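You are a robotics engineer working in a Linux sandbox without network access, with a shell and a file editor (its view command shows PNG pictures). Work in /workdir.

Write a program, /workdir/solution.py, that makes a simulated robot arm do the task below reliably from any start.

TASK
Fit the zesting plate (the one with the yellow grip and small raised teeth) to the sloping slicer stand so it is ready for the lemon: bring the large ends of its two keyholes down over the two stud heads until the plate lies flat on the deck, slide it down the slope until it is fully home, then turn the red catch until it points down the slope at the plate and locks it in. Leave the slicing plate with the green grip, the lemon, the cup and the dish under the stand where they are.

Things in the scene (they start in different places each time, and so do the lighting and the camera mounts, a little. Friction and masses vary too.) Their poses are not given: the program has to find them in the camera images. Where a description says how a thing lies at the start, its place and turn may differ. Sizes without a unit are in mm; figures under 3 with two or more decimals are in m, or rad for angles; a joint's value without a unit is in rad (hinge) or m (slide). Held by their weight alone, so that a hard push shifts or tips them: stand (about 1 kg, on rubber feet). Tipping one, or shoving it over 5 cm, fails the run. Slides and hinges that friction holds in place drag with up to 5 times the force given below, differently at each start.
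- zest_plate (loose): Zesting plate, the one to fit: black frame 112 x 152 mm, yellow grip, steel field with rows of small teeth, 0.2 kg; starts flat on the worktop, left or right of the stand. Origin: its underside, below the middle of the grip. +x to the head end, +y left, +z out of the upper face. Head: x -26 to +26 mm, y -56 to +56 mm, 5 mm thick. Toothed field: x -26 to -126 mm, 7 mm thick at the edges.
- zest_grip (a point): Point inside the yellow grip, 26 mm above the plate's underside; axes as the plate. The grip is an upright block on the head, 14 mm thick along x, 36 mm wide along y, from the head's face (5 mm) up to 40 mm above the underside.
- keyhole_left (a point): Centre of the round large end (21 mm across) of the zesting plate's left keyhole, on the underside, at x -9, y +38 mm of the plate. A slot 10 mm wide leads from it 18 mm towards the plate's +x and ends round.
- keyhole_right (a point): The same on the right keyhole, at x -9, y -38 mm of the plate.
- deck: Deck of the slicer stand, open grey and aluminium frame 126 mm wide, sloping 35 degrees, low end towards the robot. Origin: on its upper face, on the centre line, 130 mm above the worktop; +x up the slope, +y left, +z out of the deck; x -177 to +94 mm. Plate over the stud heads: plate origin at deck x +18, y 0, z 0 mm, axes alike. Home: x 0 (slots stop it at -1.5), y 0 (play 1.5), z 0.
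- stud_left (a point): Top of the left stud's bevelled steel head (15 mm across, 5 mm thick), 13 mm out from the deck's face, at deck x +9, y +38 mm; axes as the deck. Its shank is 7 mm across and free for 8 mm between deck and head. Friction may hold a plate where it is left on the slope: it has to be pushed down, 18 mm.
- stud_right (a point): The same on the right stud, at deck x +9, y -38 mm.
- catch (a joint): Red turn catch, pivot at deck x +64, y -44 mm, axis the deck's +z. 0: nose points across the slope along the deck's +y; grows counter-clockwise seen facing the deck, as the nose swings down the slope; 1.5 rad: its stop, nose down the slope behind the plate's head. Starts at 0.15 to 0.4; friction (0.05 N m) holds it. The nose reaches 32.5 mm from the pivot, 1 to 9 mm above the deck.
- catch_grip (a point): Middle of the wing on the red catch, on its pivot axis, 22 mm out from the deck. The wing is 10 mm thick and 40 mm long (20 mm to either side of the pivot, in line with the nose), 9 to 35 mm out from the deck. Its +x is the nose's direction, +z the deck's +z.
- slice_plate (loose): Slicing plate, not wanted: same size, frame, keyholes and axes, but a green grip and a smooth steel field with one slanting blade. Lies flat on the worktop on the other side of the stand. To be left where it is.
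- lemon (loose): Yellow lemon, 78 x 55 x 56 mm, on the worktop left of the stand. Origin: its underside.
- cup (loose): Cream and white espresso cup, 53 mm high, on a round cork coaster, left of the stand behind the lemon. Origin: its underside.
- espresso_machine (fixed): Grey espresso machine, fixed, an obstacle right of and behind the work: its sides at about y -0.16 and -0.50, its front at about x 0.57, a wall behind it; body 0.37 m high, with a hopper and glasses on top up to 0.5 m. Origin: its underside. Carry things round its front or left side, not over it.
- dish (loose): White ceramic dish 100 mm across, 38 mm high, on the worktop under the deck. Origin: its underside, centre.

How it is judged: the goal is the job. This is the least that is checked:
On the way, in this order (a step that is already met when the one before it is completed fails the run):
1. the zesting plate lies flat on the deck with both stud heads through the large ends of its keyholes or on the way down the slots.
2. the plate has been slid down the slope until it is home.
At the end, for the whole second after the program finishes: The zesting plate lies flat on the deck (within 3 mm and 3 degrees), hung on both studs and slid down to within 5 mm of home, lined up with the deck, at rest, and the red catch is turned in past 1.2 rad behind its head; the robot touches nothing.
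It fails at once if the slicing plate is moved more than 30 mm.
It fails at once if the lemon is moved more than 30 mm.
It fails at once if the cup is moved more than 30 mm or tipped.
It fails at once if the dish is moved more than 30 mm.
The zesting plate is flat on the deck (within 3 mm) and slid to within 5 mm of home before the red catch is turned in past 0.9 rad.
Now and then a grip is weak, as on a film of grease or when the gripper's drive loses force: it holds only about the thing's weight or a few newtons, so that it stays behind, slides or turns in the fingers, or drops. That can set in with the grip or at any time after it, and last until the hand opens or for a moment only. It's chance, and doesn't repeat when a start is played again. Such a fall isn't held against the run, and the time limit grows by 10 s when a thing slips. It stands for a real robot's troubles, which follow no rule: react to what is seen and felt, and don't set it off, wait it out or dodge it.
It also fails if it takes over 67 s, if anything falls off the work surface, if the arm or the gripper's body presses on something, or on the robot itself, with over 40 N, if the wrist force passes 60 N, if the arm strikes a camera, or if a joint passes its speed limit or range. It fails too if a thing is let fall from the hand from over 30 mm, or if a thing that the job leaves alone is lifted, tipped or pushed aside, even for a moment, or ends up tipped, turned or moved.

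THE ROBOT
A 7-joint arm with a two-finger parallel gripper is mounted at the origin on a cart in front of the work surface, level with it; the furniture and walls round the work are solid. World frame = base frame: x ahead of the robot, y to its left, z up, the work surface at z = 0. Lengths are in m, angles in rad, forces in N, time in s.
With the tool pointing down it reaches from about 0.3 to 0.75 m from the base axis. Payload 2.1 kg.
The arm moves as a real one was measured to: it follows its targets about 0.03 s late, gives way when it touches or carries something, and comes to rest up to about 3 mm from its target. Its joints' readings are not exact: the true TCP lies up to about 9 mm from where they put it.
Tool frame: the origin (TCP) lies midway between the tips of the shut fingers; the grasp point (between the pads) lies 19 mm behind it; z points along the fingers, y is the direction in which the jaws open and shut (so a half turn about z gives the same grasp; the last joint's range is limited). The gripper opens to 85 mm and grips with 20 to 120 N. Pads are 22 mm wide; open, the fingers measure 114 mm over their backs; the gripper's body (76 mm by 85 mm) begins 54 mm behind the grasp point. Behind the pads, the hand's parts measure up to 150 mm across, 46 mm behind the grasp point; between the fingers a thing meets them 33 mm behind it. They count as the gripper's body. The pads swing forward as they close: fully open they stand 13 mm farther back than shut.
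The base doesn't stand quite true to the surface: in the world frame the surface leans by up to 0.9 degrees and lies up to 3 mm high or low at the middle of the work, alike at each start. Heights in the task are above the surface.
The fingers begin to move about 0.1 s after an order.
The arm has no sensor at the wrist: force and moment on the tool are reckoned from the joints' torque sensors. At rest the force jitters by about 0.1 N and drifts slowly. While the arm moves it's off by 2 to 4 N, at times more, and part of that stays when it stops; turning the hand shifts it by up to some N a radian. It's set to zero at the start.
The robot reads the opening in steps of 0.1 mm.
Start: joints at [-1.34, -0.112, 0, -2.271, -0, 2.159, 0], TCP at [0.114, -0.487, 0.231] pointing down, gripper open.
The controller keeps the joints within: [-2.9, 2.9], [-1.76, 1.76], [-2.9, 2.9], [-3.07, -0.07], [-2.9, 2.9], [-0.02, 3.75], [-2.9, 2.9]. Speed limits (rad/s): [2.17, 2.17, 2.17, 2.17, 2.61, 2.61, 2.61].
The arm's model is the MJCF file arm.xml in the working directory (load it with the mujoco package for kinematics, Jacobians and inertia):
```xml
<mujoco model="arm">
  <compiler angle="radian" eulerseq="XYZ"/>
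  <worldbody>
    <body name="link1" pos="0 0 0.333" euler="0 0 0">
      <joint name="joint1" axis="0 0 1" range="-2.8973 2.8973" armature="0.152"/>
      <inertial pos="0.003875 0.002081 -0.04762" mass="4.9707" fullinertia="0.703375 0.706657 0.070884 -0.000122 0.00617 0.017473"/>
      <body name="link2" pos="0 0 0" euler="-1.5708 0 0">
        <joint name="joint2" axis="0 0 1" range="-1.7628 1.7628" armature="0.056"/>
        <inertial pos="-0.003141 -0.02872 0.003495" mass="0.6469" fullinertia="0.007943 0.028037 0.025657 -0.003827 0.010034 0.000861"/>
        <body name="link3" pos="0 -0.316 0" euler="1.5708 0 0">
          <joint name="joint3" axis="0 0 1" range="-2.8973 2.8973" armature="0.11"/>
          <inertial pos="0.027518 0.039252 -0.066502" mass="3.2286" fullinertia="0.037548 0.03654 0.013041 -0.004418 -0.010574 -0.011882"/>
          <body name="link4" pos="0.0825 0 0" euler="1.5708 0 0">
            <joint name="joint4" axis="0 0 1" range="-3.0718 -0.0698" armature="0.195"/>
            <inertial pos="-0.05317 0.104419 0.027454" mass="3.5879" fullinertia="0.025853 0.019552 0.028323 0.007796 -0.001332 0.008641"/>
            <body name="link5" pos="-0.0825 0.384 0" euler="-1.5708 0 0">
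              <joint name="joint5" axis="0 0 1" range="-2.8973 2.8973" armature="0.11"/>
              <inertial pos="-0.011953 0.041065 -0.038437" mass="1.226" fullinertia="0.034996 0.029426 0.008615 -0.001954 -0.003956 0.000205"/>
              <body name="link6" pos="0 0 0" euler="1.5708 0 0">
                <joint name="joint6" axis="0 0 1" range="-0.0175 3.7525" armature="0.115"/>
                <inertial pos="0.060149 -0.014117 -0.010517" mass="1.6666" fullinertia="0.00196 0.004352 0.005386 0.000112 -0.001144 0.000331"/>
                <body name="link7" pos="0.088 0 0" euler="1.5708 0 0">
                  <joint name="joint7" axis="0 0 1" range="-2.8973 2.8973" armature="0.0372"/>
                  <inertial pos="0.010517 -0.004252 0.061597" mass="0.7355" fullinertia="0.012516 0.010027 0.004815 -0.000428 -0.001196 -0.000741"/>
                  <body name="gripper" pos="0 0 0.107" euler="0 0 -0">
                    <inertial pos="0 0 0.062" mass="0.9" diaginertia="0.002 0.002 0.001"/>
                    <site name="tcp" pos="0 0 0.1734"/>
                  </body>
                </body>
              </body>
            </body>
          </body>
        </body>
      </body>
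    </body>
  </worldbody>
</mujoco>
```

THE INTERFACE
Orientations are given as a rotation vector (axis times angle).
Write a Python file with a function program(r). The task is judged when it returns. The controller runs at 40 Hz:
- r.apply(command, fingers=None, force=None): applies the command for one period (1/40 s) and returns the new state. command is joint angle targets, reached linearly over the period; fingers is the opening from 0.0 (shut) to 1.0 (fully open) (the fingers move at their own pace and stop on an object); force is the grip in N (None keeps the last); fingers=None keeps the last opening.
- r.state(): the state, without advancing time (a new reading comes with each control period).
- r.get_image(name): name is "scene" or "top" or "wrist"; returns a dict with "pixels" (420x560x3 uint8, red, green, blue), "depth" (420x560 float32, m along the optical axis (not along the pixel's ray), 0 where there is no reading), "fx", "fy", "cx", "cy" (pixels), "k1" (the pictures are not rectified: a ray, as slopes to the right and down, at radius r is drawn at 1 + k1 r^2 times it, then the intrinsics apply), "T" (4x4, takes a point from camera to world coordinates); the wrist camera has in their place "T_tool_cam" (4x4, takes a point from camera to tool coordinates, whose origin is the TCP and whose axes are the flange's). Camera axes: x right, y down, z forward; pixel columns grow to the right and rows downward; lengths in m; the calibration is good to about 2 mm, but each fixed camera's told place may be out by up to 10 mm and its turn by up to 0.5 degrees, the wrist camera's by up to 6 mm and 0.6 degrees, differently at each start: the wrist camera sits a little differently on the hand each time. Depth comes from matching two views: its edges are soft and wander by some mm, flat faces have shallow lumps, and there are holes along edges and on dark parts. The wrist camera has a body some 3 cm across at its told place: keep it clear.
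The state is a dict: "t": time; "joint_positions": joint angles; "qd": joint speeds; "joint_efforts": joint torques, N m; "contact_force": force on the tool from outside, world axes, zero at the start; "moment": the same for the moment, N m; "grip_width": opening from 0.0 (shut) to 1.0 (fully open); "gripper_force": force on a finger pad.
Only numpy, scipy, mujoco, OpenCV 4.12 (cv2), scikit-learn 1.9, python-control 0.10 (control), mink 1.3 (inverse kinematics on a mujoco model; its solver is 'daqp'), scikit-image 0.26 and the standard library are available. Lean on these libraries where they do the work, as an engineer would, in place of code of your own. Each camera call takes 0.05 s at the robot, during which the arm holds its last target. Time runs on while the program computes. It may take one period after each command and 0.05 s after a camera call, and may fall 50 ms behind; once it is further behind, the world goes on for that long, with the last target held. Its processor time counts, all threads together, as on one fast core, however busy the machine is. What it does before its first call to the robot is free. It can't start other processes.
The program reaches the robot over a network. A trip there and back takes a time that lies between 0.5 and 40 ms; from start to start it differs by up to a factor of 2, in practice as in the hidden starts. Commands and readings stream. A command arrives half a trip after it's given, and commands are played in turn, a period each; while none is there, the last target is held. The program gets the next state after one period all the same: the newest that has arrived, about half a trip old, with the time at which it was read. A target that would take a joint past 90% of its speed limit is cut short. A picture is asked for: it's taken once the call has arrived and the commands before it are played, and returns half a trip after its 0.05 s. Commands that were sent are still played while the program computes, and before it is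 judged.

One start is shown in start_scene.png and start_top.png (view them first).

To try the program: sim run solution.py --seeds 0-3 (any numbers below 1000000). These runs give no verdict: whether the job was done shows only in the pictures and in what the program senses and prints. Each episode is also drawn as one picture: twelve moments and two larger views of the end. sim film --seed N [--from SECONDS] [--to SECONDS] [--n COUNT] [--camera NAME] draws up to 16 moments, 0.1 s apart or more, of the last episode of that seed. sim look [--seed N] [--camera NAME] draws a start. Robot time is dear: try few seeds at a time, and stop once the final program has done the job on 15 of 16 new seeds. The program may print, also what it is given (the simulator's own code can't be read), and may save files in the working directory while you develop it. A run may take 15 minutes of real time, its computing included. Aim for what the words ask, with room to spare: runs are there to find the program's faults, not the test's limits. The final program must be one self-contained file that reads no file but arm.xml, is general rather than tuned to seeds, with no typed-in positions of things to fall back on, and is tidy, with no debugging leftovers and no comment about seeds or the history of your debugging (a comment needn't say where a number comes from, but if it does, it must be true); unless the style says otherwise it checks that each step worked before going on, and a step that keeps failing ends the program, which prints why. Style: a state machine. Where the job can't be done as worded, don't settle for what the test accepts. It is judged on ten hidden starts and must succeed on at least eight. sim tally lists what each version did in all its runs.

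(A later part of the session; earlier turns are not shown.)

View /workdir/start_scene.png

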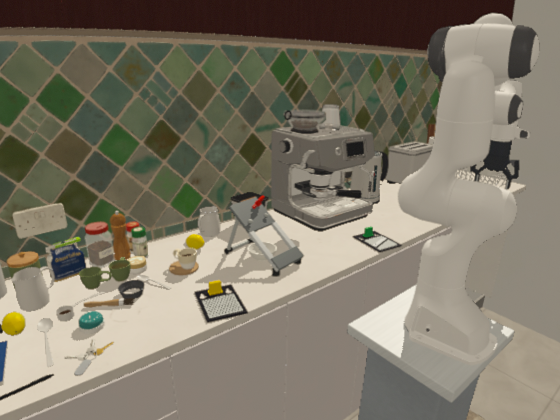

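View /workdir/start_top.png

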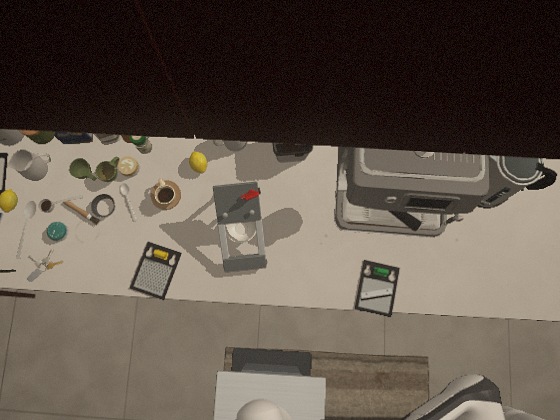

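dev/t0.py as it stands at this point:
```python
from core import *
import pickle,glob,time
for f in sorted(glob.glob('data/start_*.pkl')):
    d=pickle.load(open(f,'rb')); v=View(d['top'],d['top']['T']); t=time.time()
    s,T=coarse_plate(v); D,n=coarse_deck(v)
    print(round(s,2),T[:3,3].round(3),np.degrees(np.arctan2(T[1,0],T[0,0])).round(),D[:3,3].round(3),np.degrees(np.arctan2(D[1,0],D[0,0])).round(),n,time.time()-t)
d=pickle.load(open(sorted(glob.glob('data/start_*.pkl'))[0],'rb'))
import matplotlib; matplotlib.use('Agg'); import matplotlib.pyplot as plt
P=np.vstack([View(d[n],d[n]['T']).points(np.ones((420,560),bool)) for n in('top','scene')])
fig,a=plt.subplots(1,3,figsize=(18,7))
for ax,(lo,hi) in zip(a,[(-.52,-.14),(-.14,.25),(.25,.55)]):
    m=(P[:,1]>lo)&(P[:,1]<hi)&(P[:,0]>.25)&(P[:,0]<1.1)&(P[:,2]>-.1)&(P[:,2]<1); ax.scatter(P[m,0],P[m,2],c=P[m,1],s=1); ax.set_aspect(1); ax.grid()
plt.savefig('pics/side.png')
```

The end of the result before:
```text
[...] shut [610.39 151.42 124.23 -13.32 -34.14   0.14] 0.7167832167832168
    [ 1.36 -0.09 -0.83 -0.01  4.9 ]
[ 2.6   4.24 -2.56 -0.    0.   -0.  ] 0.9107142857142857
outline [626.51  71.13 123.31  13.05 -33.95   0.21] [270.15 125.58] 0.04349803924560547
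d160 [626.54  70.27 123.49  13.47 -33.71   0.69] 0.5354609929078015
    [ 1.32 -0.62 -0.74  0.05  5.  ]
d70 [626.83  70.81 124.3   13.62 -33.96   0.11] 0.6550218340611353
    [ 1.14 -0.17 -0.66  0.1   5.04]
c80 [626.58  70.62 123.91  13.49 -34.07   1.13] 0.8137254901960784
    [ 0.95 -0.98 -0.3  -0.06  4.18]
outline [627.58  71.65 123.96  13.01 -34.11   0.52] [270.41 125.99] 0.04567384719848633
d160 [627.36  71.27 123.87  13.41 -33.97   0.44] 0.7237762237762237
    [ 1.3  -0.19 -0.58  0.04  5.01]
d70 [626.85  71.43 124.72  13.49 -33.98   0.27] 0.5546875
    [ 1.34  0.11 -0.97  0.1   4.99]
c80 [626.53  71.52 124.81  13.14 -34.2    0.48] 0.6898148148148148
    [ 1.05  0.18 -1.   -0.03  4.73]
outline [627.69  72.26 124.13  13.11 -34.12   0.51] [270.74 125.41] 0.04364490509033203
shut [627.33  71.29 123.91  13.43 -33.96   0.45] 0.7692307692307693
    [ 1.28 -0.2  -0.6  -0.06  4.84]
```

```bash
cd /workdir; cat > solution.py <<'E'
"""Hang the zesting plate on the slicer stand, slide it home and lock the catch.

The top camera gives rough poses.  The wrist camera refines them by fitting edge
and face models, and measures the plate against the deck in one picture, so the
errors of the joints and of the camera mount cancel.  `Job` is the state machine.

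Poses are 4x4 matrices in m.  Part dimensions are written in mm.
"""
from collections import Counter, deque, namedtuple

import cv2
import mink
import mujoco
import numpy as np
from numpy.linalg import inv, norm
from scipy.optimize import least_squares
from scipy.spatial import ConvexHull
from scipy.spatial.transform import Rotation

DT = 1 / 40
MM = 1e-3
X, Y, Z = np.eye(3)

SLOPE = np.radians(35)
DECK_HEIGHT = 0.130
DECK_LOW, DECK_HIGH, DECK_HALF = -177, 94, 63
CATCH_PIVOT = (64, -44, 0)
CATCH_TARGET, CATCH_LOCKED = 1.48, 1.35     # rad; the stop is at 1.5
OVER_STUDS = 17.5                           # plate's deck x with the heads in the holes
HOVER = 20                                  # plate's deck z just clear of the heads
GRASP_HEIGHT = 12                           # TCP above the plate's underside
CARRY_HEIGHT = 0.075                        # clears the lemon and the cup
MACHINE_FRONT, MACHINE_SIDE = 0.57, -0.16   # the fixed espresso machine's near corner
MARGIN = 0.025
STROKE = 85                                 # full opening of the jaws
JAWS_READY = 38 / STROKE
MAX_TRIES = 5


class Failure(Exception):
    """The job cannot go on."""


class Dropped(Exception):
    """The plate has left the fingers."""


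# ---------------------------------------------------------------- geometry

def pose(xyz=(0, 0, 0), rotvec=(0, 0, 0)):
    T = np.eye(4)
    T[:3, :3] = Rotation.from_rotvec(rotvec).as_matrix()
    T[:3, 3] = xyz
    return T


def shift(x, y, z):
    """A translation given in mm."""
    return pose(np.array([x, y, z]) * MM)


def transform(T, points):
    return np.asarray(points) @ T[:3, :3].T + T[:3, 3]


def rotation_vector(T):
    return Rotation.from_matrix(T[:3, :3]).as_rotvec()


def offset(A, B):
    """B as seen from A: its place in mm and its turn in degrees."""
    E = inv(A) @ B
    return E[:3, 3] / MM, np.degrees(norm(rotation_vector(E)))


def heading(T):
    return np.arctan2(T[1, 0], T[0, 0])


def wrap(angle):
    return (angle + np.pi) % (2 * np.pi) - np.pi


def level_deck(xyz, yaw):
    return pose(xyz, yaw * Z) @ pose(rotvec=-SLOPE * Y)


def facing(side):
    """Tool turn that faces a frame with the jaws along its x and the camera on side * y."""
    T = np.eye(4)
    T[:3, :3] = np.column_stack([-side * Y, -side * X, -Z])
    return T


def grid(xs, ys, z, step):
    x, y = np.meshgrid(np.arange(xs[0], xs[1] + 0.01, step), np.arange(ys[0], ys[1] + 0.01, step))
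    return np.column_stack([x.ravel(), y.ravel(), np.full(x.size, z)]) * MM


def box(xs, ys, zs):
    return np.array([(x, y, z) for x in xs for y in ys for z in zs]) * MM


# ------------------------------------------------------------- part models
# An edge sample is: point, outward normal, tangent, z of the wall's foot (which
# is the outline when the wall faces the camera; NaN for none), and contrast
# (+1 brighter outside, -1 darker outside, 0 either).

Model = namedtuple("Model", "edges faces")


def line(a, b, outward, foot, contrast=0, step=3.0):
    a, b = np.array(a, float), np.array(b, float)
    n = int(norm(b - a) / step) + 1
    rest = np.r_[outward, (b - a) / norm(b - a), foot * MM, contrast]
    return np.hstack([np.linspace(a, b, n) * MM, np.tile(rest, (n, 1))])


def arc(centre, radius, outward, foot, contrast, span=(0, 360), n=32):
    a = np.radians(np.linspace(*span, n, endpoint=False))
    radial = np.column_stack([np.cos(a), np.sin(a), np.zeros(n)])
    return np.hstack([(centre + radius * radial) * MM, outward * radial, np.cross(Z, radial),
                      np.tile([foot * MM, contrast], (n, 1))])


def plate_model():
    edges = [line((26, -53, 5), (26, 53, 5), X, 0, 1),
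             line((-126, -53, 7), (-126, 53, 7), -X, 0, 1),
             line((-26, -43, 5), (-26, 43, 5), -X, 5, 1),
             line((-116, -43, 7), (-116, 43, 7), X, 5, 1)]
    for s in (1, -1):
        edges += [line((-23, 56 * s, 5), (23, 56 * s, 5), s * Y, 0, 1),
                  line((-123, 56 * s, 7), (-29, 56 * s, 7), s * Y, 0, 1),
                  line((-113, 46 * s, 7), (-29, 46 * s, 7), -s * Y, 5, 1),
                  arc((-9, 38 * s, 5), 10.5, -1, 0, 1, (45, 325))]
    faces = [grid((-108, -30), (-39, 39), 5, 6), grid((17, 22), (-50, 50), 5, 5)]
    return Model(np.vstack(edges), np.vstack(faces))


def deck_model():
    edges = [line((DECK_HIGH, -58, -1), (DECK_HIGH, 58, -1), X, -6),
             line((DECK_LOW, -58, 4), (DECK_LOW, 58, 4), -X, -6)]
    for s in (1, -1):
        y = DECK_HALF * s
        edges += [line((-18, y, -1), (90, y, -1), s * Y, -6),
                  line((-173, y, 4), (-136, y, 4), s * Y, -6),
                  arc((9, 38 * s, 10), 7.5, 1, 8, -1)]
    top = grid((-14, 86), (-55, 55), 0, 5)
    by_stud = np.hypot(top[:, 0] - 9 * MM, abs(top[:, 1]) - 38 * MM) < 16 * MM
    by_catch = norm(top - np.array(CATCH_PIVOT) * MM, axis=1) < 38 * MM
    faces = [top[~by_stud & ~by_catch], grid((-169, -140), (-55, 55), 5, 7)]
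    return Model(np.vstack(edges), np.vstack(faces))


def open_pads_model():
    edges = []
    for s in (1, -1):
        y = 42.75 * s
        edges += [line((-7, y, -13), (7, y, -13), Z, np.nan, 1, 1.0),
                  line((11, y, -18), (11, y, -40), X, np.nan, 1, 1.5),
                  line((-11, 44 * s, -18), (-11, 44 * s, -45), -X, np.nan, 1, 1.5),
                  line((-9, 43 * s, -13), (-9, 45 * s, -13), Z, np.nan, 1, 0.3)]
    return Model(np.vstack(edges), np.zeros((0, 3)))


PLATE, DECK, OPEN_PADS = plate_model(), deck_model(), open_pads_model()
PLATE_DARK = np.vstack([grid((-120, 20), (52, 52), 6, 8), grid((-120, 20), (-52, -52), 6, 8),
                        grid((-121, -121), (-48, 48), 6, 8), grid((20, 20), (-24, 24), 5, 8),
                        grid((-22, -22), (-24, 24), 5, 8)])
PLATE_LIGHT = np.vstack([grid((-105, -40), (-35, 35), 6, 14), grid((34, 34), (-48, 48), 0, 16),
                         grid((-120, 20), (63, 63), 0, 16), grid((-120, 20), (-63, -63), 0, 16)])
PLATE_BODY = grid((-126, 26), (-56, 56), 0, 18.66)
CATCH_BOXES = [box((-5, 5), (-20, 20), (9, 34)), box((-5, 5), (0, 32.5), (1, 9)),
               box((-9, 9), (-9, 9), (1, 9))]
HAND_BODY = np.vstack([box((-11, 11), (-35, 35), (0,)), box((-20, 20), (-75, 75), (-65,)),
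                       box((-45, 45), (-45, 45), (-170,)), box((-100,), (-30, 10), (-125,))])


# -------------------------------------------------------------- perception

class View:
    """One picture with the pose of its camera."""

    def __init__(self, image, camera):
        self.camera, self.eye = camera, camera[:3, 3]
        self.focal = np.array([image["fx"], image["fy"]])
        self.centre = np.array([image["cx"], image["cy"]])
        self.k1 = image["k1"]
        self.depth = image["depth"]
        self.size = np.array(self.depth.shape[::-1])
        self.rgb = image["pixels"].astype(np.float32)
        hue, saturation, value = cv2.split(cv2.cvtColor(image["pixels"], cv2.COLOR_RGB2HSV))
        vivid = (saturation > 130) & (value > 55)
        self.yellow = vivid & (hue > 17) & (hue < 38)
        self.red = vivid & ((hue < 8) | (hue > 172))

    def project(self, points):
        local = (points - self.eye) @ self.camera[:3, :3]
        slope = local[..., :2] / local[..., 2:]
        return slope * (1 + self.k1 * (slope ** 2).sum(-1, keepdims=True)) * self.focal + self.centre

    def range_of(self, points):
        return (points - self.eye) @ self.camera[:3, 2]

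    def points_at(self, pixels):
        drawn = slope = (pixels - self.centre) / self.focal
        for _ in range(4):
            slope = drawn / (1 + self.k1 * (slope ** 2).sum(-1, keepdims=True))
        rays = np.column_stack([slope, np.ones(len(slope))])
        return transform(self.camera, rays * self.depth[pixels[:, 1], pixels[:, 0], None])

    def cloud(self, mask=True):
        return self.points_at(np.argwhere(mask & (self.depth > 0))[:, ::-1])

    def blob_centres(self, mask, least=20):
        count, labels, stats, _ = cv2.connectedComponentsWithStats(
            (mask & (self.depth > 0)).astype(np.uint8))
        return [np.median(self.cloud(labels == i), axis=0)
                for i in range(1, count) if stats[i, cv2.CC_STAT_AREA] >= least]


def sample(image, pixels):
    """Bilinear lookup at an (n, m, 2) array of pixel positions."""
    return cv2.remap(image, pixels.astype(np.float32), None, cv2.INTER_LINEAR,
                     borderMode=cv2.BORDER_REPLICATE)


def match_edges(view, T, edges, reach, nearest, hidden):
    """Search across the model's edges, `reach` pixels each way, for the picture's edges.

    Returns the matched model points, their pixels and pixel normals, and how
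    many model points should have been visible.
    """
    points, outward, tangent = edges[:, :3].copy(), edges[:, 3:6], edges[:, 6:9]
    foot, contrast = edges[:, 9], edges[:, 10:]
    wall = (((transform(inv(T), view.eye) - points) * outward).sum(1) > 0) & np.isfinite(foot)
    points[wall, 2] = foot[wall]
    world = transform(T, points)
    pixels = view.project(world)
    along = view.project(transform(T, points + tangent * MM)) - pixels
    out = view.project(transform(T, points + outward * MM)) - pixels
    normal = along[:, ::-1] * [-1, 1] / norm(along, axis=1, keepdims=True)
    normal *= np.sign((out * normal).sum(1, keepdims=True))

    visible = ((pixels > reach) & (pixels < view.size - 1 - reach)).all(1)
    if nearest is not None:
        slack = 0.012 + reach * view.range_of(world) / view.focal[0]
        visible &= sample(nearest, pixels[None])[0] > view.range_of(world) - slack
    if hidden is not None:
        visible &= ~hidden(world)

    steps = np.arange(-reach - 1.5, reach + 1.6, 0.5)
    profile = sample(view.rgb, pixels[:, None] + steps[:, None] * normal[:, None])
    rise, steps = profile[:, 3:] - profile[:, :-3], (steps[3:] + steps[:-3]) / 2
    strength = np.where(contrast == 0, np.sqrt((rise ** 2).mean(2)), rise.mean(2) * contrast)
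    best = 1 + np.argmax((strength * np.exp(-0.5 * (steps / (reach + 1)) ** 2))[:, 1:-1], axis=1)
    before, peak, after = (strength[np.arange(len(best)), best + i] for i in (-1, 0, 1))
    found = visible & (peak > 6) & (peak >= before) & (peak >= after)
    distance = steps[best] + 0.25 * (before - after) / np.minimum(before - 2 * peak + after, -1e-6)
    pixels = pixels + distance[:, None] * normal
    return points[found], pixels[found], normal[found], visible.sum()


def match_faces(view, T, faces, band):
    """Depth points that lie within `band` of the model's faces, and those faces' heights."""
    pixels = np.round(view.project(transform(T, faces))).astype(int)
    inside = ((pixels >= 0) & (pixels < view.size)).all(1)
    points, heights = view.points_at(pixels[inside]), faces[inside, 2]
    close = abs(transform(inv(T), points)[:, 2] - heights) < band
    return points[close], heights[close]


def fit(view, model, guess, reaches=(8, 4, 2, 2), freedom=(0.02,) * 3 + (0.2,) * 3, hidden=None):
    """Refine a pose; returns it and the share of visible edge points that agree with it.

    `freedom` says how far the pose may be from the guess, in m and rad along the
    model's axes; `hidden` tells which world points something is known to cover.
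    """
    nearest = None
    if len(model.faces):
        nearest = cv2.erode(np.where(view.depth > 0, view.depth, np.float32(9)), np.ones((5, 5)))
    T = guess
    for reach in reaches:
        points, pixels, normal, visible = match_edges(view, T, model.edges, reach, nearest, hidden)
        cloud, heights = match_faces(view, T, model.faces, (2 + reach) * MM)

        def edge_error(U):
            return ((view.project(transform(U, points)) - pixels) * normal).sum(1)

        def residuals(x):
            U = T @ pose(x[:3], x[3:])
            face_error = (cloud - U[:3, 3]) @ U[:3, 2] - heights
            data = np.r_[edge_error(U) * 4 / reach, face_error / (max(1.5, reach / 2) * MM)]
            E = inv(guess) @ U
            return np.r_[np.sign(data) * np.sqrt(np.log1p(data ** 2)),
                         np.r_[E[:3, 3], rotation_vector(E)] / freedom]

        x = least_squares(residuals, np.zeros(6), x_scale=[MM] * 3 + [0.01] * 3, max_nfev=6).x
        T = T @ pose(x[:3], x[3:])
    return T, (abs(edge_error(T)) < 1).sum() / max(visible, 60)


def behind_plate(view, plate):
    """A test for the world points that the plate covers, its large holes excepted."""
    eye = transform(inv(plate), view.eye)

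    def hidden(points):
        rays = transform(inv(plate), points) - eye
        covered = np.zeros(len(points), bool)
        for z in (0, 6 * MM):
            x, y, _ = ((eye + rays * ((z - eye[2]) / rays[:, 2:])) / MM).T
            covered |= (x > -128) & (x < 28) & (abs(y) < 58) & (np.hypot(x + 9, abs(y) - 38) > 9.5)
        return covered
    return hidden


def calibrate_mount(image):
    """The wrist camera's place on the hand, from the open pads in its picture."""
    told = image["T_tool_cam"]
    view = View(image, told)
    for y, z in ((0, 0), (5, 0), (-5, 0), (0, 5), (0, -5)):
        pads, share = fit(view, OPEN_PADS, shift(0, y, z), (20, 10, 4, 2, 2), (0.01,) * 3 + (1e-4,) * 3)
        if share > 0.65:
            return inv(pads) @ told
    raise Failure("the wrist camera does not show the finger pads")


def match_plate(view, base):
    """Best match of the plate's dark frame in the plane of `base`, whose origin is near the grip."""
    turns = Rotation.from_euler("z", np.arange(0, 360, 4)[:, None], degrees=True).as_matrix()
    slides = grid((-8, 8), (-8, 8), 0, 4)
    grey = view.rgb.mean(2)

    def brightness(points):
        placed = (points @ turns.transpose(0, 2, 1))[:, None] + slides[:, None]
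        return sample(grey, view.project(transform(base, placed.reshape(-1, len(points), 3)))).mean(1)

    dark, light = brightness(PLATE_DARK), brightness(PLATE_LIGHT)
    score = (light - dark) / (light + dark)
    turn, slide = divmod(np.argmax(score), len(slides))
    local = pose(slides[slide])
    local[:3, :3] = turns[turn]
    return score.max(), base @ local


def in_reach(point):
    return 0.25 < point[0] < 0.8 and norm(point[:2]) < 0.85 and -0.03 < point[2] < 0.26


def spot_plate(view):
    """Rough pose of the zesting plate lying on the worktop, from the top camera."""
    matches = []
    for centre in filter(in_reach, view.blob_centres(view.yellow)):
        ray = centre - view.eye
        x, y, _ = view.eye + ray * (30 * MM - view.eye[2]) / ray[2]
        matches.append(match_plate(view, pose((x, y, 0))))
    score, plate = max(matches, key=lambda m: m[0], default=(0, None))
    return plate if score > 0.3 else None


def main_plane_normal(points):
    """Normal of the plane that holds most of the points, and a point on it (RANSAC)."""
    a, b, c = points[np.random.default_rng(0).integers(len(points), size=(3, 80))]
    normals = np.cross(b - a, c - a)
    length = norm(normals, axis=1)
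    normals /= np.maximum(length, 1e-12)[:, None]
    close = (abs(points @ normals.T - (a * normals).sum(1)) < 1.5 * MM) & (length > 1e-6)
    inliers = points[close[:, np.argmax(close.sum(0))]]
    return np.linalg.eigh(np.cov(inliers.T))[1][:, 0], inliers.mean(0)


def find_plate(view):
    """Pose of the zesting plate, face up at any tilt, from the wrist camera."""
    plain = ~view.yellow
    plain[::2] = plain[:, ::2] = False
    cloud = view.cloud(plain)
    matches = []
    for centre in filter(in_reach, view.blob_centres(view.yellow, 60)):
        distance = norm(cloud - centre, axis=1)
        around = cloud[(distance > 0.03) & (distance < 0.062)]
        if len(around) < 40:
            continue
        normal, anchor = main_plane_normal(around)
        normal *= np.sign(normal @ (view.eye - anchor))
        origin = centre - normal * ((centre - anchor) @ normal + 5 * MM)
        matches.append(match_plate(view, pose(origin, Rotation.align_vectors(normal, Z)[0].as_rotvec())))
    for _, guess in sorted(matches, key=lambda m: -m[0])[:2]:
        plate, share = fit(view, PLATE, guess, (12, 8, 4, 2, 2))
        if share > 0.6:
            return plate
    return None


def outline_deck(cloud, deck, bands, cell):
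    """Line a guess up with the largest patch of depth points in its plane; None if that is no deck."""
    middle = (DECK_LOW + DECK_HIGH) / 2
    centre = transform(deck, middle * MM * X)
    cloud = cloud[(norm(cloud - centre, axis=1) < 0.19) & (cloud[:, 2] > 0.02)]
    for band in bands:
        local = transform(inv(deck), cloud)
        local = local[abs(local[:, 2]) < band]
        if len(local) < 200:
            return None
        cells = tuple(((local[:, :2] - local[:, :2].min(0)) / cell).astype(int).T)
        filled = np.zeros(np.max(cells, axis=1) + 1, np.uint8)
        filled[cells] = 1
        labels = cv2.connectedComponents(filled)[1][cells]
        local = local[labels == np.bincount(labels).argmax()]
        (x, y), size, angle = cv2.minAreaRect(local[:, :2].astype(np.float32))
        angle = wrap(2 * np.radians(angle + 90 * (size[0] < size[1]))) / 2
        a, b, c = np.linalg.lstsq(np.c_[local[:, :2], np.ones(len(local))], local[:, 2], rcond=None)[0]
        deck = deck @ pose(c * Z, (b, -a, 0)) @ pose((x, y, 0), angle * Z) @ shift(-middle, 0, 0)
    wanted = np.array([2 * DECK_HALF, DECK_HIGH - DECK_LOW]) * MM
    return deck if abs(np.sort(size) - wanted).max() < 0.04 else None


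def spot_deck(view):
    """Rough pose of the deck from the top camera, starting at the red catch."""
    cloud = view.cloud()
    for catch in filter(in_reach, view.blob_centres(view.red)):
        if catch[2] < DECK_HEIGHT:
            continue
        for yaw in (0, 0.3, -0.3):
            guess = level_deck(catch, yaw) @ inv(shift(*CATCH_PIVOT) @ shift(0, 5, 22))
            deck = outline_deck(cloud, guess, (0.035, 0.02, 0.015), 6 * MM)
            if deck is not None:
                return level_deck(np.r_[deck[:2, 3], DECK_HEIGHT], heading(deck))
    return None


def catch_frame(deck, angle):
    """Frame on the catch's pivot, with the nose along its y."""
    return deck @ shift(*CATCH_PIVOT) @ pose(rotvec=angle * Z)


def catch_angle(view, deck):
    """The angle at which the catch's outline best covers the red pixels; None if none does."""
    corner = np.round(view.project(catch_frame(deck, 0)[:3, 3])).astype(int) - 100
    red = cv2.getRectSubPix(view.red.astype(np.uint8), (201, 201), tuple(corner + 100.0)) > 0
    angles = np.arange(-0.2, 1.7, 0.02)
    overlap = []
    for angle in angles:
        drawn = np.zeros(red.shape, np.uint8)
        for corners in CATCH_BOXES:
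            pixels = view.project(transform(catch_frame(deck, angle), corners)) - corner
            cv2.fillConvexPoly(drawn, cv2.convexHull((pixels * 16).astype(np.int32)), 1, shift=4)
        overlap.append((drawn & red).sum() / max((drawn | red).sum(), 1))
    overlap = np.array(overlap)
    weights = np.maximum(overlap - 0.95 * overlap.max(), 0)
    return np.average(angles, weights=weights) if overlap.max() > 0.5 else None


# ------------------------------------------------------------------ motion

def wrist_angle(T):
    """Roughly the last joint's angle for a downward tool pose."""
    return wrap(np.arctan2(T[1, 3], T[0, 3]) - heading(T))


def between(A, B, about=(0, 0, 0)):
    """Tool poses from A to B, turning the way the wrist can; the tool point `about` goes straight."""
    azimuth = np.arctan2(B[1, 3], B[0, 3]) - np.arctan2(A[1, 3], A[0, 3])
    yaw = azimuth - wrist_angle(B) + wrist_angle(A)
    tilt = rotation_vector(inv(A) @ pose(rotvec=-yaw * Z) @ B)
    a, b = transform(A, about), transform(B, about)
    count = 2 + int(max(norm(b - a) / 0.015, abs(yaw) / 0.12, norm(tilt) / 0.06))
    poses = []
    for s in np.linspace(0, 1, count):
        T = pose(rotvec=s * yaw * Z) @ A @ pose(rotvec=s * tilt)
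        T[:3, 3] = a + s * (b - a) - T[:3, :3] @ about
        poses.append(T)
    return poses


def machine_intrusion(points):
    """How far the points must come back towards the robot to be well clear of the machine."""
    beside = points[points[:, 1] < MACHINE_SIDE + MARGIN]
    return np.max(beside[:, 0] - (MACHINE_FRONT - MARGIN), initial=0)


def height_shortfall(points, deck):
    """How far the points must rise to clear the stand and the things on the worktop."""
    local = transform(inv(deck), points) / MM
    x = local[:, 0] - local[:, 2] * np.tan(SLOPE)
    over = ((x > DECK_LOW - MARGIN / MM) & (x < DECK_HIGH + MARGIN / MM)
            & (abs(local[:, 1]) < DECK_HALF + MARGIN / MM))
    above_deck = np.max((45 - local[over, 2]) * MM / np.cos(SLOPE), initial=0)
    return max(above_deck, CARRY_HEIGHT - points[:, 2].min())


def upper_hull(values):
    index = np.arange(len(values))
    hull = ConvexHull(np.vstack([np.c_[index, values], [[0, -1], [index[-1], -1]]]))
    corners = np.sort(hull.vertices[hull.vertices < len(values)])
    return np.interp(index, corners, np.asarray(values)[corners])


def keep_clear(poses, body, deck):
    """Bend a path so that the tool-frame points `body` pass the obstacles; its ends are kept."""
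    back = upper_hull([machine_intrusion(transform(T, body)) for T in poses])
    bent = [pose(-d * X) @ T for d, T in zip(back, poses)]
    rise = upper_hull([height_shortfall(transform(T, body), deck) for T in bent])
    bent = [pose(d * Z) @ T for d, T in zip(rise, bent)]
    return between(poses[0], bent[0]) + bent + between(bent[-1], poses[-1])


class Arm:
    """Smooth, guarded motion of the tool, and the gripper."""

    JOINT_SPEED = np.array([1.3, 1.3, 1.3, 1.3, 1.6, 1.6, 2.0])

    def __init__(self, robot):
        self.model = mujoco.MjModel.from_xml_path("arm.xml")
        self.configuration = mink.Configuration(self.model)
        self.limits = [mink.ConfigurationLimit(self.model)]
        self.reach = mink.FrameTask("tcp", "site", position_cost=1.0, orientation_cost=0.3)
        self.posture = mink.PostureTask(self.model, cost=[0, 0, 0.01, 0, 0.006, 0, 0])
        self.posture.set_target(np.zeros(7))
        self.robot = robot
        self.state = robot.state()
        self.command = np.array(self.state["joint_positions"])
        self.forces = deque([self.state["contact_force"]], maxlen=3)
        self.holding_plate = False

    def forward(self, q):
        self.configuration.update(q)
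        return self.configuration.get_transform_frame_to_world("tcp", "site").as_matrix()

    def inverse(self, T, q):
        self.configuration.update(q)
        self.reach.set_target(mink.SE3.from_matrix(T))
        for _ in range(30):
            dq = mink.solve_ik(self.configuration, [self.reach, self.posture], 1.0, "daqp",
                               damping=1e-5, limits=self.limits)
            self.configuration.integrate_inplace(dq, min(1.0, 0.2 / max(abs(dq).max(), 1e-9)))
            if abs(dq).max() < 1e-3:
                break
        q = self.configuration.q.copy()
        place, turn = offset(T, self.forward(q))
        if norm(place) > 2 or turn > 1:
            raise Failure(f"the tool cannot reach {np.round(T[:3, 3], 3)} at the turn it needs")
        return q

    @property
    def tool(self):
        return self.forward(self.state["joint_positions"])

    @property
    def target(self):
        return self.forward(self.command)

    @property
    def force(self):
        return np.mean(self.forces, axis=0)

    @property
    def opening(self):
        return self.state["grip_width"] * STROKE

    @property
    def lost_plate(self):
        return self.holding_plate and self.opening < 8

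    def step(self, q, fingers=None, force=None):
        self.command = q
        self.state = self.robot.apply(q, fingers=fingers, force=force)
        self.forces.append(self.state["contact_force"])

    def wait(self, seconds):
        for _ in range(round(seconds / DT)):
            self.step(self.command)
        if self.lost_plate:
            raise Dropped

    def set_jaws(self, fingers, force=None):
        """Move the fingers and wait until they have stopped."""
        self.holding_plate = False
        self.step(self.command, fingers, force)
        self.wait(0.2)
        for _ in range(20):
            before = self.opening
            self.wait(0.075)
            if abs(self.opening - before) < 0.15:
                break

    def trajectory(self, poses, speed, ramp):
        """Joint targets, one a period, along the poses at bounded speed with rounded corners."""
        joints, places = [self.command], [self.target[:3, 3]]
        for T in poses:
            joints.append(self.inverse(T, joints[-1]))
            places.append(T[:3, 3])
        spans = np.maximum((abs(np.diff(joints, axis=0)) / self.JOINT_SPEED).max(1),
                           norm(np.diff(places, axis=0), axis=1) / speed)
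        times = np.r_[0, np.cumsum(spans + 1e-6)]
        window = np.hanning(round(ramp / DT) + 2)[1:-1]
        ticks = np.arange(2 - len(window), times[-1] / DT + len(window)) * DT
        return np.column_stack([np.convolve(np.interp(ticks, times, q), window / window.sum(), "valid")
                                for q in np.transpose(joints)])

    def follow(self, poses, speed=0.35, ramp=0.55, limit=25.0, against=None):
        """Run along the poses; False if stopped by a force over `limit` (along `against`, if given)."""
        targets = self.trajectory(poses, speed, ramp)
        tare = self.force
        for i, q in enumerate(targets):
            self.step(q)
            if self.lost_plate:
                for ahead in np.cumsum(np.linspace(0.9, 0.1, 8)):
                    self.step(np.array([np.interp(i + ahead, np.arange(len(targets)), joint)
                                        for joint in targets.T]))
                raise Dropped
            felt = self.force - tare
            if (norm(felt) if against is None else felt @ against) > limit:
                return False
        return True

    def move(self, *goals, **options):
        """Straight lines through the goals."""
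        stops = (self.target,) + goals
        return self.follow([T for A, B in zip(stops, stops[1:]) for T in between(A, B)], **options)

    def relax(self):
        """Stop pushing: make the target the pose the tool has."""
        self.wait(0.1)
        self.move(self.tool, speed=0.05, ramp=0.15)

    def settle(self, goal):
        """Take out what the tool is left short of the goal."""
        self.wait(0.15)
        if norm(offset(goal, self.tool)[0]) > 0.6:
            self.move(goal @ inv(self.tool) @ self.target, speed=0.05, ramp=0.2)
            self.wait(0.1)


# ----------------------------------------------------------- state machine

class Job:
    """Each state is a method that acts, checks the outcome and returns the next state."""

    def __init__(self, robot):
        self.robot = robot
        self.arm = Arm(robot)
        self.mount = None           # wrist camera in the tool frame
        self.deck = None
        self.plate = None           # where the plate was last seen lying
        self.rest = None            # where it last lay flat on the worktop
        self.held = None            # the plate in the tool frame
        self.side = 1               # the side of the plate that the camera is on
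        self.catch = None
        self.trouble = "no reason noted"

    def run(self):
        visits = Counter()
        state = self.survey
        while state is not None:
            visits[state.__name__] += 1
            if visits[state.__name__] > MAX_TRIES:
                raise Failure(f"{state.__name__} was tried {MAX_TRIES} times; last trouble: {self.trouble}")
            try:
                state = state()
            except Dropped:
                state = self.retry("the plate fell from the fingers", self.search)

    def retry(self, trouble, state):
        self.trouble = trouble
        print(f"{self.arm.state['t']:.1f} s: {trouble}; going to {state.__name__}")
        return state

    # Helpers

    def top_view(self):
        image = self.robot.get_image("top")
        return View(image, image["T"])

    def wrist_view(self, pause=0.15):
        self.arm.wait(pause)
        image = self.robot.get_image("wrist")
        self.arm.wait(DT)
        return View(image, self.arm.tool @ self.mount)

    def travel(self, goal):
        """Go to a tool pose round the obstacles, with the plate if it is in the hand."""
        body, about = HAND_BODY, np.zeros(3)
        if self.arm.holding_plate:
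            plate = transform(self.held, PLATE_BODY)
            body, about = np.vstack([body, plate]), plate.mean(0)
        if not self.arm.follow(keep_clear(between(self.arm.target, goal, about), body, self.deck), limit=35):
            self.arm.relax()
            raise Failure("the arm ran into something on its way")

    def back_off(self, distance):
        """Open the jaws and withdraw along the fingers, `distance` mm."""
        self.arm.set_jaws(JAWS_READY)
        self.arm.move(self.arm.target @ shift(0, 0, -distance), speed=0.2, ramp=0.4)

    def choose_side(self):
        """Of the two grasps, the one that suits the wrist's range and keeps off the machine."""
        def cost(side):
            grasp = self.plate @ shift(0, 0, GRASP_HEIGHT) @ facing(side)
            wrist = wrist_angle(grasp)
            return (abs(wrist - wrist_angle(self.deck @ facing(side))) + 1.5 * (side < 0)
                    + 50 * max(abs(wrist) - 2.5, 0) + 150 * machine_intrusion(transform(grasp, HAND_BODY)))
        return min((1, -1), key=cost)

    def tool_for(self, x, y, z):
        """The tool pose that puts the held plate at a place on the deck."""
        return self.deck @ shift(x, y, z) @ inv(self.held)

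    def track_held(self, view):
        """Measure the plate in the hand again; returns its move in mm and degrees, or None if unseen."""
        tool = self.arm.tool
        plate, share = fit(view, PLATE, tool @ self.held, (10, 4, 2, 2))
        if share < 0.6:
            plate = find_plate(view)
        if plate is None:
            return None
        place, turn = offset(self.held, inv(tool) @ plate)
        self.held = inv(tool) @ plate
        return norm(place), turn

    def grip_is_sound(self):
        """Whether the grip is still well between the pads."""
        place, turn = offset(inv(shift(0, 0, GRASP_HEIGHT) @ facing(self.side)), self.held)
        return norm(place) < 14 and turn < 15

    def track_deck(self, view, plate):
        """Measure the deck past the plate, keeping the tilt known from the open view."""
        deck, share = fit(view, DECK, self.deck, (6, 4, 2, 2), (0.003,) * 3 + (1e-4, 1e-4, 0.003),
                          behind_plate(view, plate))
        if share > 0.4:
            self.deck = deck
        return share > 0.4

    def held_on_deck(self):
        """The held plate's place and turn on the deck as the wrist camera sees them; None if unseen."""
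        view = self.wrist_view(0.1)
        if self.track_held(view) is None:
            return None
        plate = self.arm.tool @ self.held
        self.track_deck(view, plate)
        return offset(self.deck, plate)

    def hangs_on_studs(self, plate):
        (x, y, z), turn = offset(self.deck, plate)
        return -5 < x < 23 and abs(y) < 4.5 and z < 3 and turn < 5

    # States

    def survey(self):
        """Calibrate the wrist camera and find the plate and the stand from above."""
        self.mount = calibrate_mount(self.robot.get_image("wrist"))
        view = self.top_view()
        self.deck, self.plate = spot_deck(view), spot_plate(view)
        if self.deck is None or self.plate is None:
            return self.retry("the stand or the zesting plate is not in the top picture", self.survey)
        self.side = self.choose_side()
        return self.measure_stand

    def measure_stand(self):
        """Look at the whole deck with the hand turned as it will be when it brings the plate."""
        self.travel(self.deck @ shift(-35, -25 * self.side, 125) @ facing(self.side))
        view = self.wrist_view()
        deck, share = outline_deck(view.cloud(), self.deck, (0.03, 0.012, 0.008), 3 * MM), 0
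        if deck is not None:
            deck, share = fit(view, DECK, deck)
        if share < 0.5:
            return self.retry("the deck does not match its model", self.measure_stand)
        self.deck = deck
        return self.measure_plate

    def measure_plate(self):
        """Look at the plate from straight above its grip."""
        self.arm.step(self.arm.command, JAWS_READY)
        self.travel(self.plate @ shift(0, 0, 110) @ facing(self.side))
        plate = find_plate(self.wrist_view())
        if plate is None:
            return self.retry("the plate is not under the hand", self.search)
        self.plate = plate
        if plate[2, 2] > np.cos(np.radians(4)):
            self.rest = plate
        return self.grasp

    def grasp(self):
        """Close the jaws on the flat sides of the yellow grip."""
        goal = self.plate @ shift(0, 0, GRASP_HEIGHT) @ facing(self.side)
        self.arm.move(goal @ shift(0, 0, -42), speed=0.2, ramp=0.35)
        if not self.arm.move(goal, speed=0.09, ramp=0.3, limit=12, against=-goal[:3, 2]):
            self.back_off(50)
            return self.retry("the fingers met something above the grip", self.measure_plate)
        self.arm.set_jaws(0.0, 80)
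        if not 11 < self.arm.opening < 18:
            self.back_off(50)
            return self.retry("the jaws did not close on the grip", self.measure_plate)
        self.arm.holding_plate = True
        self.held = inv(self.arm.tool) @ self.plate
        self.track_held(self.wrist_view(0))
        return self.slide if self.hangs_on_studs(self.plate) else self.lift

    def lift(self):
        """Raise the plate a little and see that it came along."""
        start = self.arm.target
        self.arm.move(start @ shift(0, 0, -25), speed=0.12, ramp=0.3)
        moved = self.track_held(self.wrist_view(0.1))
        if moved is None or moved[0] > 3 or moved[1] > 3:
            self.arm.move(start, speed=0.08, ramp=0.3, limit=12, against=-start[:3, 2])
            self.back_off(60)
            return self.retry("the plate slipped as it was lifted", self.measure_plate)
        return self.carry

    def carry(self):
        """Turn the plate low over the worktop, then bring it over the studs."""
        goal = self.tool_for(OVER_STUDS - 10, 0, 48)
        plate = self.arm.target @ self.held
        if abs(wrap(heading(plate) - heading(self.deck))) > 0.6:
            middle = PLATE_BODY.mean(0)
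            x, y, _ = transform(plate, middle)
            turned = pose((x, y, CARRY_HEIGHT), heading(self.deck) * Z) @ pose(-middle) @ inv(self.held)
            body = transform(turned, np.vstack([HAND_BODY, transform(self.held, PLATE_BODY)]))
            self.travel(pose((-machine_intrusion(body), 0, height_shortfall(body, self.deck))) @ turned)
        self.travel(goal)
        if self.track_held(self.wrist_view(0.1)) is None or not self.grip_is_sound():
            return self.retry("the plate slipped on the way", self.put_back)
        return self.align

    def align(self):
        """Hover just above the stud heads and centre the keyholes on them."""
        self.arm.move(self.tool_for(OVER_STUDS, 0, HOVER), speed=0.1, ramp=0.3, limit=10)
        for _ in range(4):
            seen = self.held_on_deck()
            if seen is None or not self.grip_is_sound():
                return self.retry("the plate slipped over the deck", self.put_back)
            (x, y, z), turn = seen
            if np.hypot(x - OVER_STUDS, y) < 0.8 and abs(z - HOVER) < 3 and turn < 0.8:
                break
            correction = self.tool_for(OVER_STUDS, 0, HOVER) @ inv(self.arm.tool)
            self.arm.move(correction @ self.arm.target, speed=0.05, ramp=0.25, limit=10)
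        return self.seat

    def seat(self):
        """Lower the plate over the heads until the deck is felt."""
        above = self.arm.target
        normal = self.deck[:3, 2]
        height = offset(self.deck, self.arm.tool @ self.held)[0][2]
        self.arm.move(pose(-normal * (height + 1.5) * MM) @ above, speed=0.025, ramp=0.25,
                      limit=7, against=normal)
        seen = self.held_on_deck()
        if seen is not None and seen[0][2] < 2 and seen[1] < 2.5:
            return self.slide
        self.arm.move(above, speed=0.06, ramp=0.25, limit=12, against=-normal)
        return self.retry("the plate did not come down flat on the deck", self.align)

    def slide(self):
        """Push the plate down the slope until the ends of the slots are felt."""
        self.arm.relax()
        uphill = self.deck[:3, 0]
        distance = offset(self.deck, self.arm.tool @ self.held)[0][0]
        self.arm.move(pose(-uphill * (distance + 2.5) * MM) @ self.arm.target, speed=0.025, ramp=0.25,
                      limit=9, against=uphill)
        self.arm.relax()
        self.back_off(55)
        return self.inspect

    def inspect(self):
        """Look at the plate and the catch with the hand free, and decide what is left to do."""
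        self.travel(self.deck @ shift(25, -30, 85) @ facing(1))
        view = self.wrist_view()
        plate, share = fit(view, PLATE, self.deck, (12, 6, 3, 2))
        if share < 0.6:
            plate = find_plate(view)
        if plate is None:
            return self.retry("the plate is not on the deck", self.search)
        self.plate = plate
        self.deck, share = fit(view, DECK, self.deck, (10, 6, 3, 2), hidden=behind_plate(view, plate))
        self.catch = catch_angle(view, self.deck)
        if share < 0.4 or self.catch is None:
            return self.retry("the deck or the catch cannot be made out", self.inspect)
        (x, _, z), turn = offset(self.deck, plate)
        if not (self.hangs_on_studs(plate) and x < 2.5 and z < 2 and turn < 2.7):
            if self.catch > 0.9:
                raise Failure("the catch is turned in but the plate is no longer home")
            self.side = 1
            return self.retry("the plate is not home", self.measure_plate)
        if self.catch < CATCH_LOCKED:
            return self.turn_catch
        print(f"Done: plate {x:.1f} mm from home, catch at {self.catch:.2f} rad.")
        return None

    def turn_catch(self):
        """Take the catch by its wing and turn it to its stop."""
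        def grasp_at(angle):
            return catch_frame(self.deck, angle) @ shift(0, 0, 14) @ facing(1)

        goal = grasp_at(self.catch)
        self.arm.move(goal @ shift(0, 0, -38), speed=0.2, ramp=0.35)
        if not self.arm.move(goal, speed=0.08, ramp=0.3, limit=9, against=-goal[:3, 2]):
            self.back_off(45)
            return self.retry("the fingers met something above the catch", self.inspect)
        self.arm.settle(goal)
        self.arm.set_jaws(0.0, 50)
        if not 7 < self.arm.opening < 15:
            self.back_off(45)
            return self.retry("the jaws did not close on the catch", self.inspect)
        for angle in np.linspace(self.catch, CATCH_TARGET, 3)[1:]:
            if not self.arm.move(grasp_at(angle), ramp=0.5, limit=15):
                break
        self.arm.wait(0.15)
        self.back_off(45)
        return self.inspect

    def put_back(self):
        """Lay the plate where it came from, so that it can be gripped afresh."""
        self.arm.move(self.arm.target @ shift(0, 0, -30), speed=0.15, ramp=0.3)
        self.travel(pose(CARRY_HEIGHT * Z) @ self.rest @ inv(self.held))
        self.track_held(self.wrist_view(0))
        self.arm.move(self.rest @ inv(self.held), speed=0.08, ramp=0.3, limit=12, against=Z)
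        self.back_off(60)
        self.plate = self.rest
        return self.measure_plate

    def search(self):
        """Find a plate that is not where it should be: from here, from higher up, then from the top."""
        self.back_off(40)
        plate = find_plate(self.wrist_view(0.3))
        x, y, _ = self.arm.tool[:3, 3]
        for vantage in (pose((min(x, 0.48), y, 0.27)), pose((0.42, self.deck[1, 3], 0.3))):
            if plate is None:
                self.travel(vantage @ facing(self.side))
                plate = find_plate(self.wrist_view())
        if plate is None:
            plate = spot_plate(self.top_view())
        if plate is None or plate[2, 2] < np.cos(np.radians(55)):
            raise Failure("the zesting plate is not to be seen with its grip up")
        self.plate = plate
        side, self.side = self.side, self.choose_side()
        return self.measure_plate if side == self.side else self.measure_stand


def program(r):
    job = Job(r)
    try:
        job.run()
    except Failure as reason:
        print(f"Stopped: {reason}.")
E
cat > dev/t6.py <<'E'
import sys; sys.path.insert(0,'/workdir')
from solution import *
import pickle,glob,time
np.set_printoptions(suppress=True,linewidth=200,precision=2)
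def show(T): return None if T is None else np.r_[T[:3,3]*1e3,Rotation.from_matrix(T[:3,:3]).as_euler('ZYX',degrees=True)].round(2)
for f in sorted(glob.glob('data/start_*')):
    d=pickle.load(open(f,'rb')); im=d['top']; t=time.time(); v=View(im,im['T']); print(show(spot_deck(v)),show(spot_plate(v)),show(calibrate_mount(d['wrist'])@inv(d['wrist']['T_tool_cam']))[:3],time.time()-t)
for f in sorted(glob.glob('data/p1_*')):
    sh,log,P,D0=pickle.load(open(f,'rb')); C=calibrate_mount(sh[0][1])
    for n,im,T,st in sh[1:]:
        v=View(im,T@C); t=time.time()
        if n[0]=='p': print(n,show(find_plate(v)),time.time()-t); continue
        if n in('d160','shut'): D=outline_deck(v.cloud(),D0,(.03,.012,.008),.003); print('outline',show(D))
        D,q=fit(v,DECK,D); a=catch_angle(v,D); print(n,show(D),round(q,2),a,time.time()-t)
        p,px,nn,vis=match_edges(v,D,DECK.edges,3,None,None); e=((px-v.project(transform(D,p)))*nn).sum(1)
        st=abs(p[:,2]-.009)<.0015; print('    ',{k:round(float(np.median(e[m])),2) for k,m in dict(top=p[:,0]>.093,low=p[:,0]<-.176,L=(p[:,1]>.062)&(p[:,0]>-.1),R=(p[:,1]<-.062)&(p[:,0]>-.1),sxp=st&(p[:,0]>.013),sxm=st&(p[:,0]<.005),syp=st&((p[:,1]-np.sign(p[:,1])*.038)>.004),sym=st&((p[:,1]-np.sign(p[:,1])*.038)<-.004)).items() if m.any()})
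E
OMP_NUM_THREADS=1 python dev/t6.py
```

```text
[549.36  38.74 130.    -0.05 -35.     0.  ] [ 488.36 -290.75    0.    -96.      0.      0.  ] [ 0.23 -0.04  4.01] 0.14081120491027832
[623.19  75.39 130.    10.5  -35.     0.  ] [446.47 381.2    0.    -4.     0.     0.  ] [-2.61 -4.24  2.52] 0.13260126113891602
[655.76  89.04 130.    -8.45 -35.     0.  ] [ 426.61 -297.99    0.    156.      0.      0.  ] [-4.58  0.4   0.93] 0.12971854209899902
[617.18 155.25 130.   -12.51 -35.    -0.  ] [ 456.14 -286.72    0.     12.      0.      0.  ] [-3.4   1.7   3.24] 0.12624406814575195
[640.98  51.45 130.    -5.78 -35.    -0.  ] [537.98 249.75   0.   -76.     0.     0.  ] [ 3.87  1.06 -1.57] 0.12344121932983398
[595.99  78.04 130.    -0.56 -35.     0.  ] [456.27 328.93   0.   -16.     0.     0.  ] [-0.28  1.6   5.79] 0.12124466896057129
[615.68  49.37 130.   -13.93 -35.     0.  ] [ 450.    321.72    0.   -108.      0.      0.  ] [ 0.66 -0.11 -3.24] 0.12489700317382812
[661.63  48.95 130.    -7.8  -35.     0.  ] [476.85 344.53   0.    -8.     0.     0.  ] [-0.46 -1.86  2.71] 0.11593770980834961
p280 [ 446.95 -281.9   -11.89   12.88    0.13    0.72] 0.06808662414550781
p130 [ 448.55 -281.27  -10.97   12.95    0.06    0.5 ] 0.0669097900390625
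p70 [ 449.2  -281.05  -10.47   12.93    0.      0.41] 0.06609368324279785
outline [605.33 146.1  122.26 -14.03 -33.69   0.38]
d160 [607.76 151.66 122.47 -13.39 -34.66   0.31] 0.82 0.27612781985353535 0.07028579711914062
     {'top': -0.08, 'low': -0.03, 'L': 0.15, 'R': -0.08, 'sxp': -0.13, 'sxm': -0.36, 'syp': -0.9, 'sym': 0.09}
d70 [608.35 152.75 124.71 -13.41 -34.7    0.29] 0.81 0.27040126753056803 0.03824257850646973
     {'top': -0.01, 'low': -0.0, 'L': 0.28, 'R': 0.06, 'sxp': -0.32, 'sxm': -0.88, 'syp': -1.3, 'sym': 0.33}
c80 [607.55 152.72 123.67 -13.43 -34.42   0.69] 0.83 0.25927648688588817 0.03762078285217285
     {'top': 0.17, 'L': -0.11, 'R': -0.23, 'sxp': -1.23, 'sxm': -0.13, 'syp': -0.37, 'sym': -0.29}
outline [610.43 153.73 124.14 -13.34 -34.58   0.15]
d160 [610.75 152.25 123.94 -13.28 -35.55   0.01] 0.84 0.27960201686105396 0.07301735877990723
     {'top': -0.0, 'low': 0.06, 'L': -0.16, 'R': 0.11, 'sxp': -0.12, 'sxm': -0.43, 'syp': 0.18, 'sym': -1.02}
d70 [610.23 153.3  125.54 -13.4  -35.64   0.35] 0.77 0.2745243753142152 0.03983616828918457
     {'top': -0.44, 'low': -0.09, 'L': -0.12, 'R': 0.1, 'sxp': 0.34, 'sxm': -0.75, 'syp': 0.59, 'sym': -1.16}
c80 [609.58 152.99 123.83 -13.53 -35.52   0.59] 0.79 0.29917318384177544 0.038109540939331055
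     {'top': -0.01, 'L': 0.16, 'R': 0.17, 'sxp': -0.73, 'sxm': -0.62, 'syp': 0.72, 'sym': -1.94}
outline [610.86 153.55 123.63 -12.86 -34.53  -0.18]
shut [610.87 151.38 123.43 -13.33 -35.5   -0.05] 0.82 0.28134826179911865 0.07187509536743164
     {'top': -0.07, 'low': 0.05, 'L': -0.14, 'R': 0.08, 'sxp': -0.04, 'sxm': -0.36, 'syp': 0.13, 'sym': -1.09}
p280 [444.62 369.33  -5.52  -5.05  -0.29  -0.24] 0.1080789566040039
p130 [444.55 369.19  -5.18  -5.11  -0.4    0.06] 0.0826408863067627
p70 [444.53 369.21  -5.07  -5.11  -0.39   0.28] 0.05971956253051758
outline [626.83  66.89 122.77  12.74 -34.09   0.38]
d160 [627.02  70.47 122.66  13.39 -35.05   0.61] 0.63 0.28648046204386407 0.06778788566589355
     {'top': -0.16, 'low': 2.39, 'L': -0.01, 'R': -0.25, 'sxp': -0.28, 'sxm': -1.27, 'syp': -1.26, 'sym': 0.19}
d70 [627.31  70.99 123.34  13.56 -35.24   0.29] 0.76 0.28090341419049913 0.038840293884277344
     {'top': -0.25, 'low': -0.27, 'L': 0.14, 'R': -0.01, 'sxp': -0.22, 'sxm': -1.92, 'syp': -1.39, 'sym': 0.06}
c80 [627.01  70.79 123.46  13.34 -34.99   1.1 ] 0.82 0.2461986093854213 0.038108110427856445
     {'top': -0.05, 'L': -0.08, 'R': -0.33, 'sxp': -0.42, 'sxm': -0.8, 'syp': -0.74, 'sym': -0.35}
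outline [627.01  72.79 123.69  13.14 -34.25   0.37]
d160 [627.85  71.4  123.3   13.45 -35.3    0.14] 0.76 0.3023413630392906 0.06638193130493164
     {'top': -0.75, 'low': -0.06, 'L': -0.2, 'R': -0.41, 'sxp': -0.27, 'sxm': -0.75, 'syp': -0.03, 'sym': -1.19}
d70 [627.33  71.54 123.66  13.59 -35.2    0.12] 0.66 0.27711932023956454 0.04021143913269043
     {'top': -0.25, 'low': 0.07, 'L': -0.39, 'R': -0.17, 'sxp': 0.56, 'sxm': -1.68, 'syp': -0.64, 'sym': -1.79}
c80 [627.42  71.55 124.05  13.28 -35.39   0.26] 0.74 0.3039104888760026 0.03894472122192383
     {'top': -0.42, 'low': -0.21, 'L': -0.0, 'R': 0.05, 'sxp': -0.64, 'sxm': -0.74, 'syp': -0.27, 'sym': -1.71}
outline [627.27  72.23 123.76  13.14 -34.26   0.36]
shut [627.8   71.43 123.25  13.45 -35.28   0.11] 0.8 0.29095354482246577 0.06957507133483887
     {'top': -0.7, 'low': -0.11, 'L': -0.2, 'R': -0.35, 'sxp': -0.25, 'sxm': -0.76, 'syp': -0.14, 'sym': -1.19}
```

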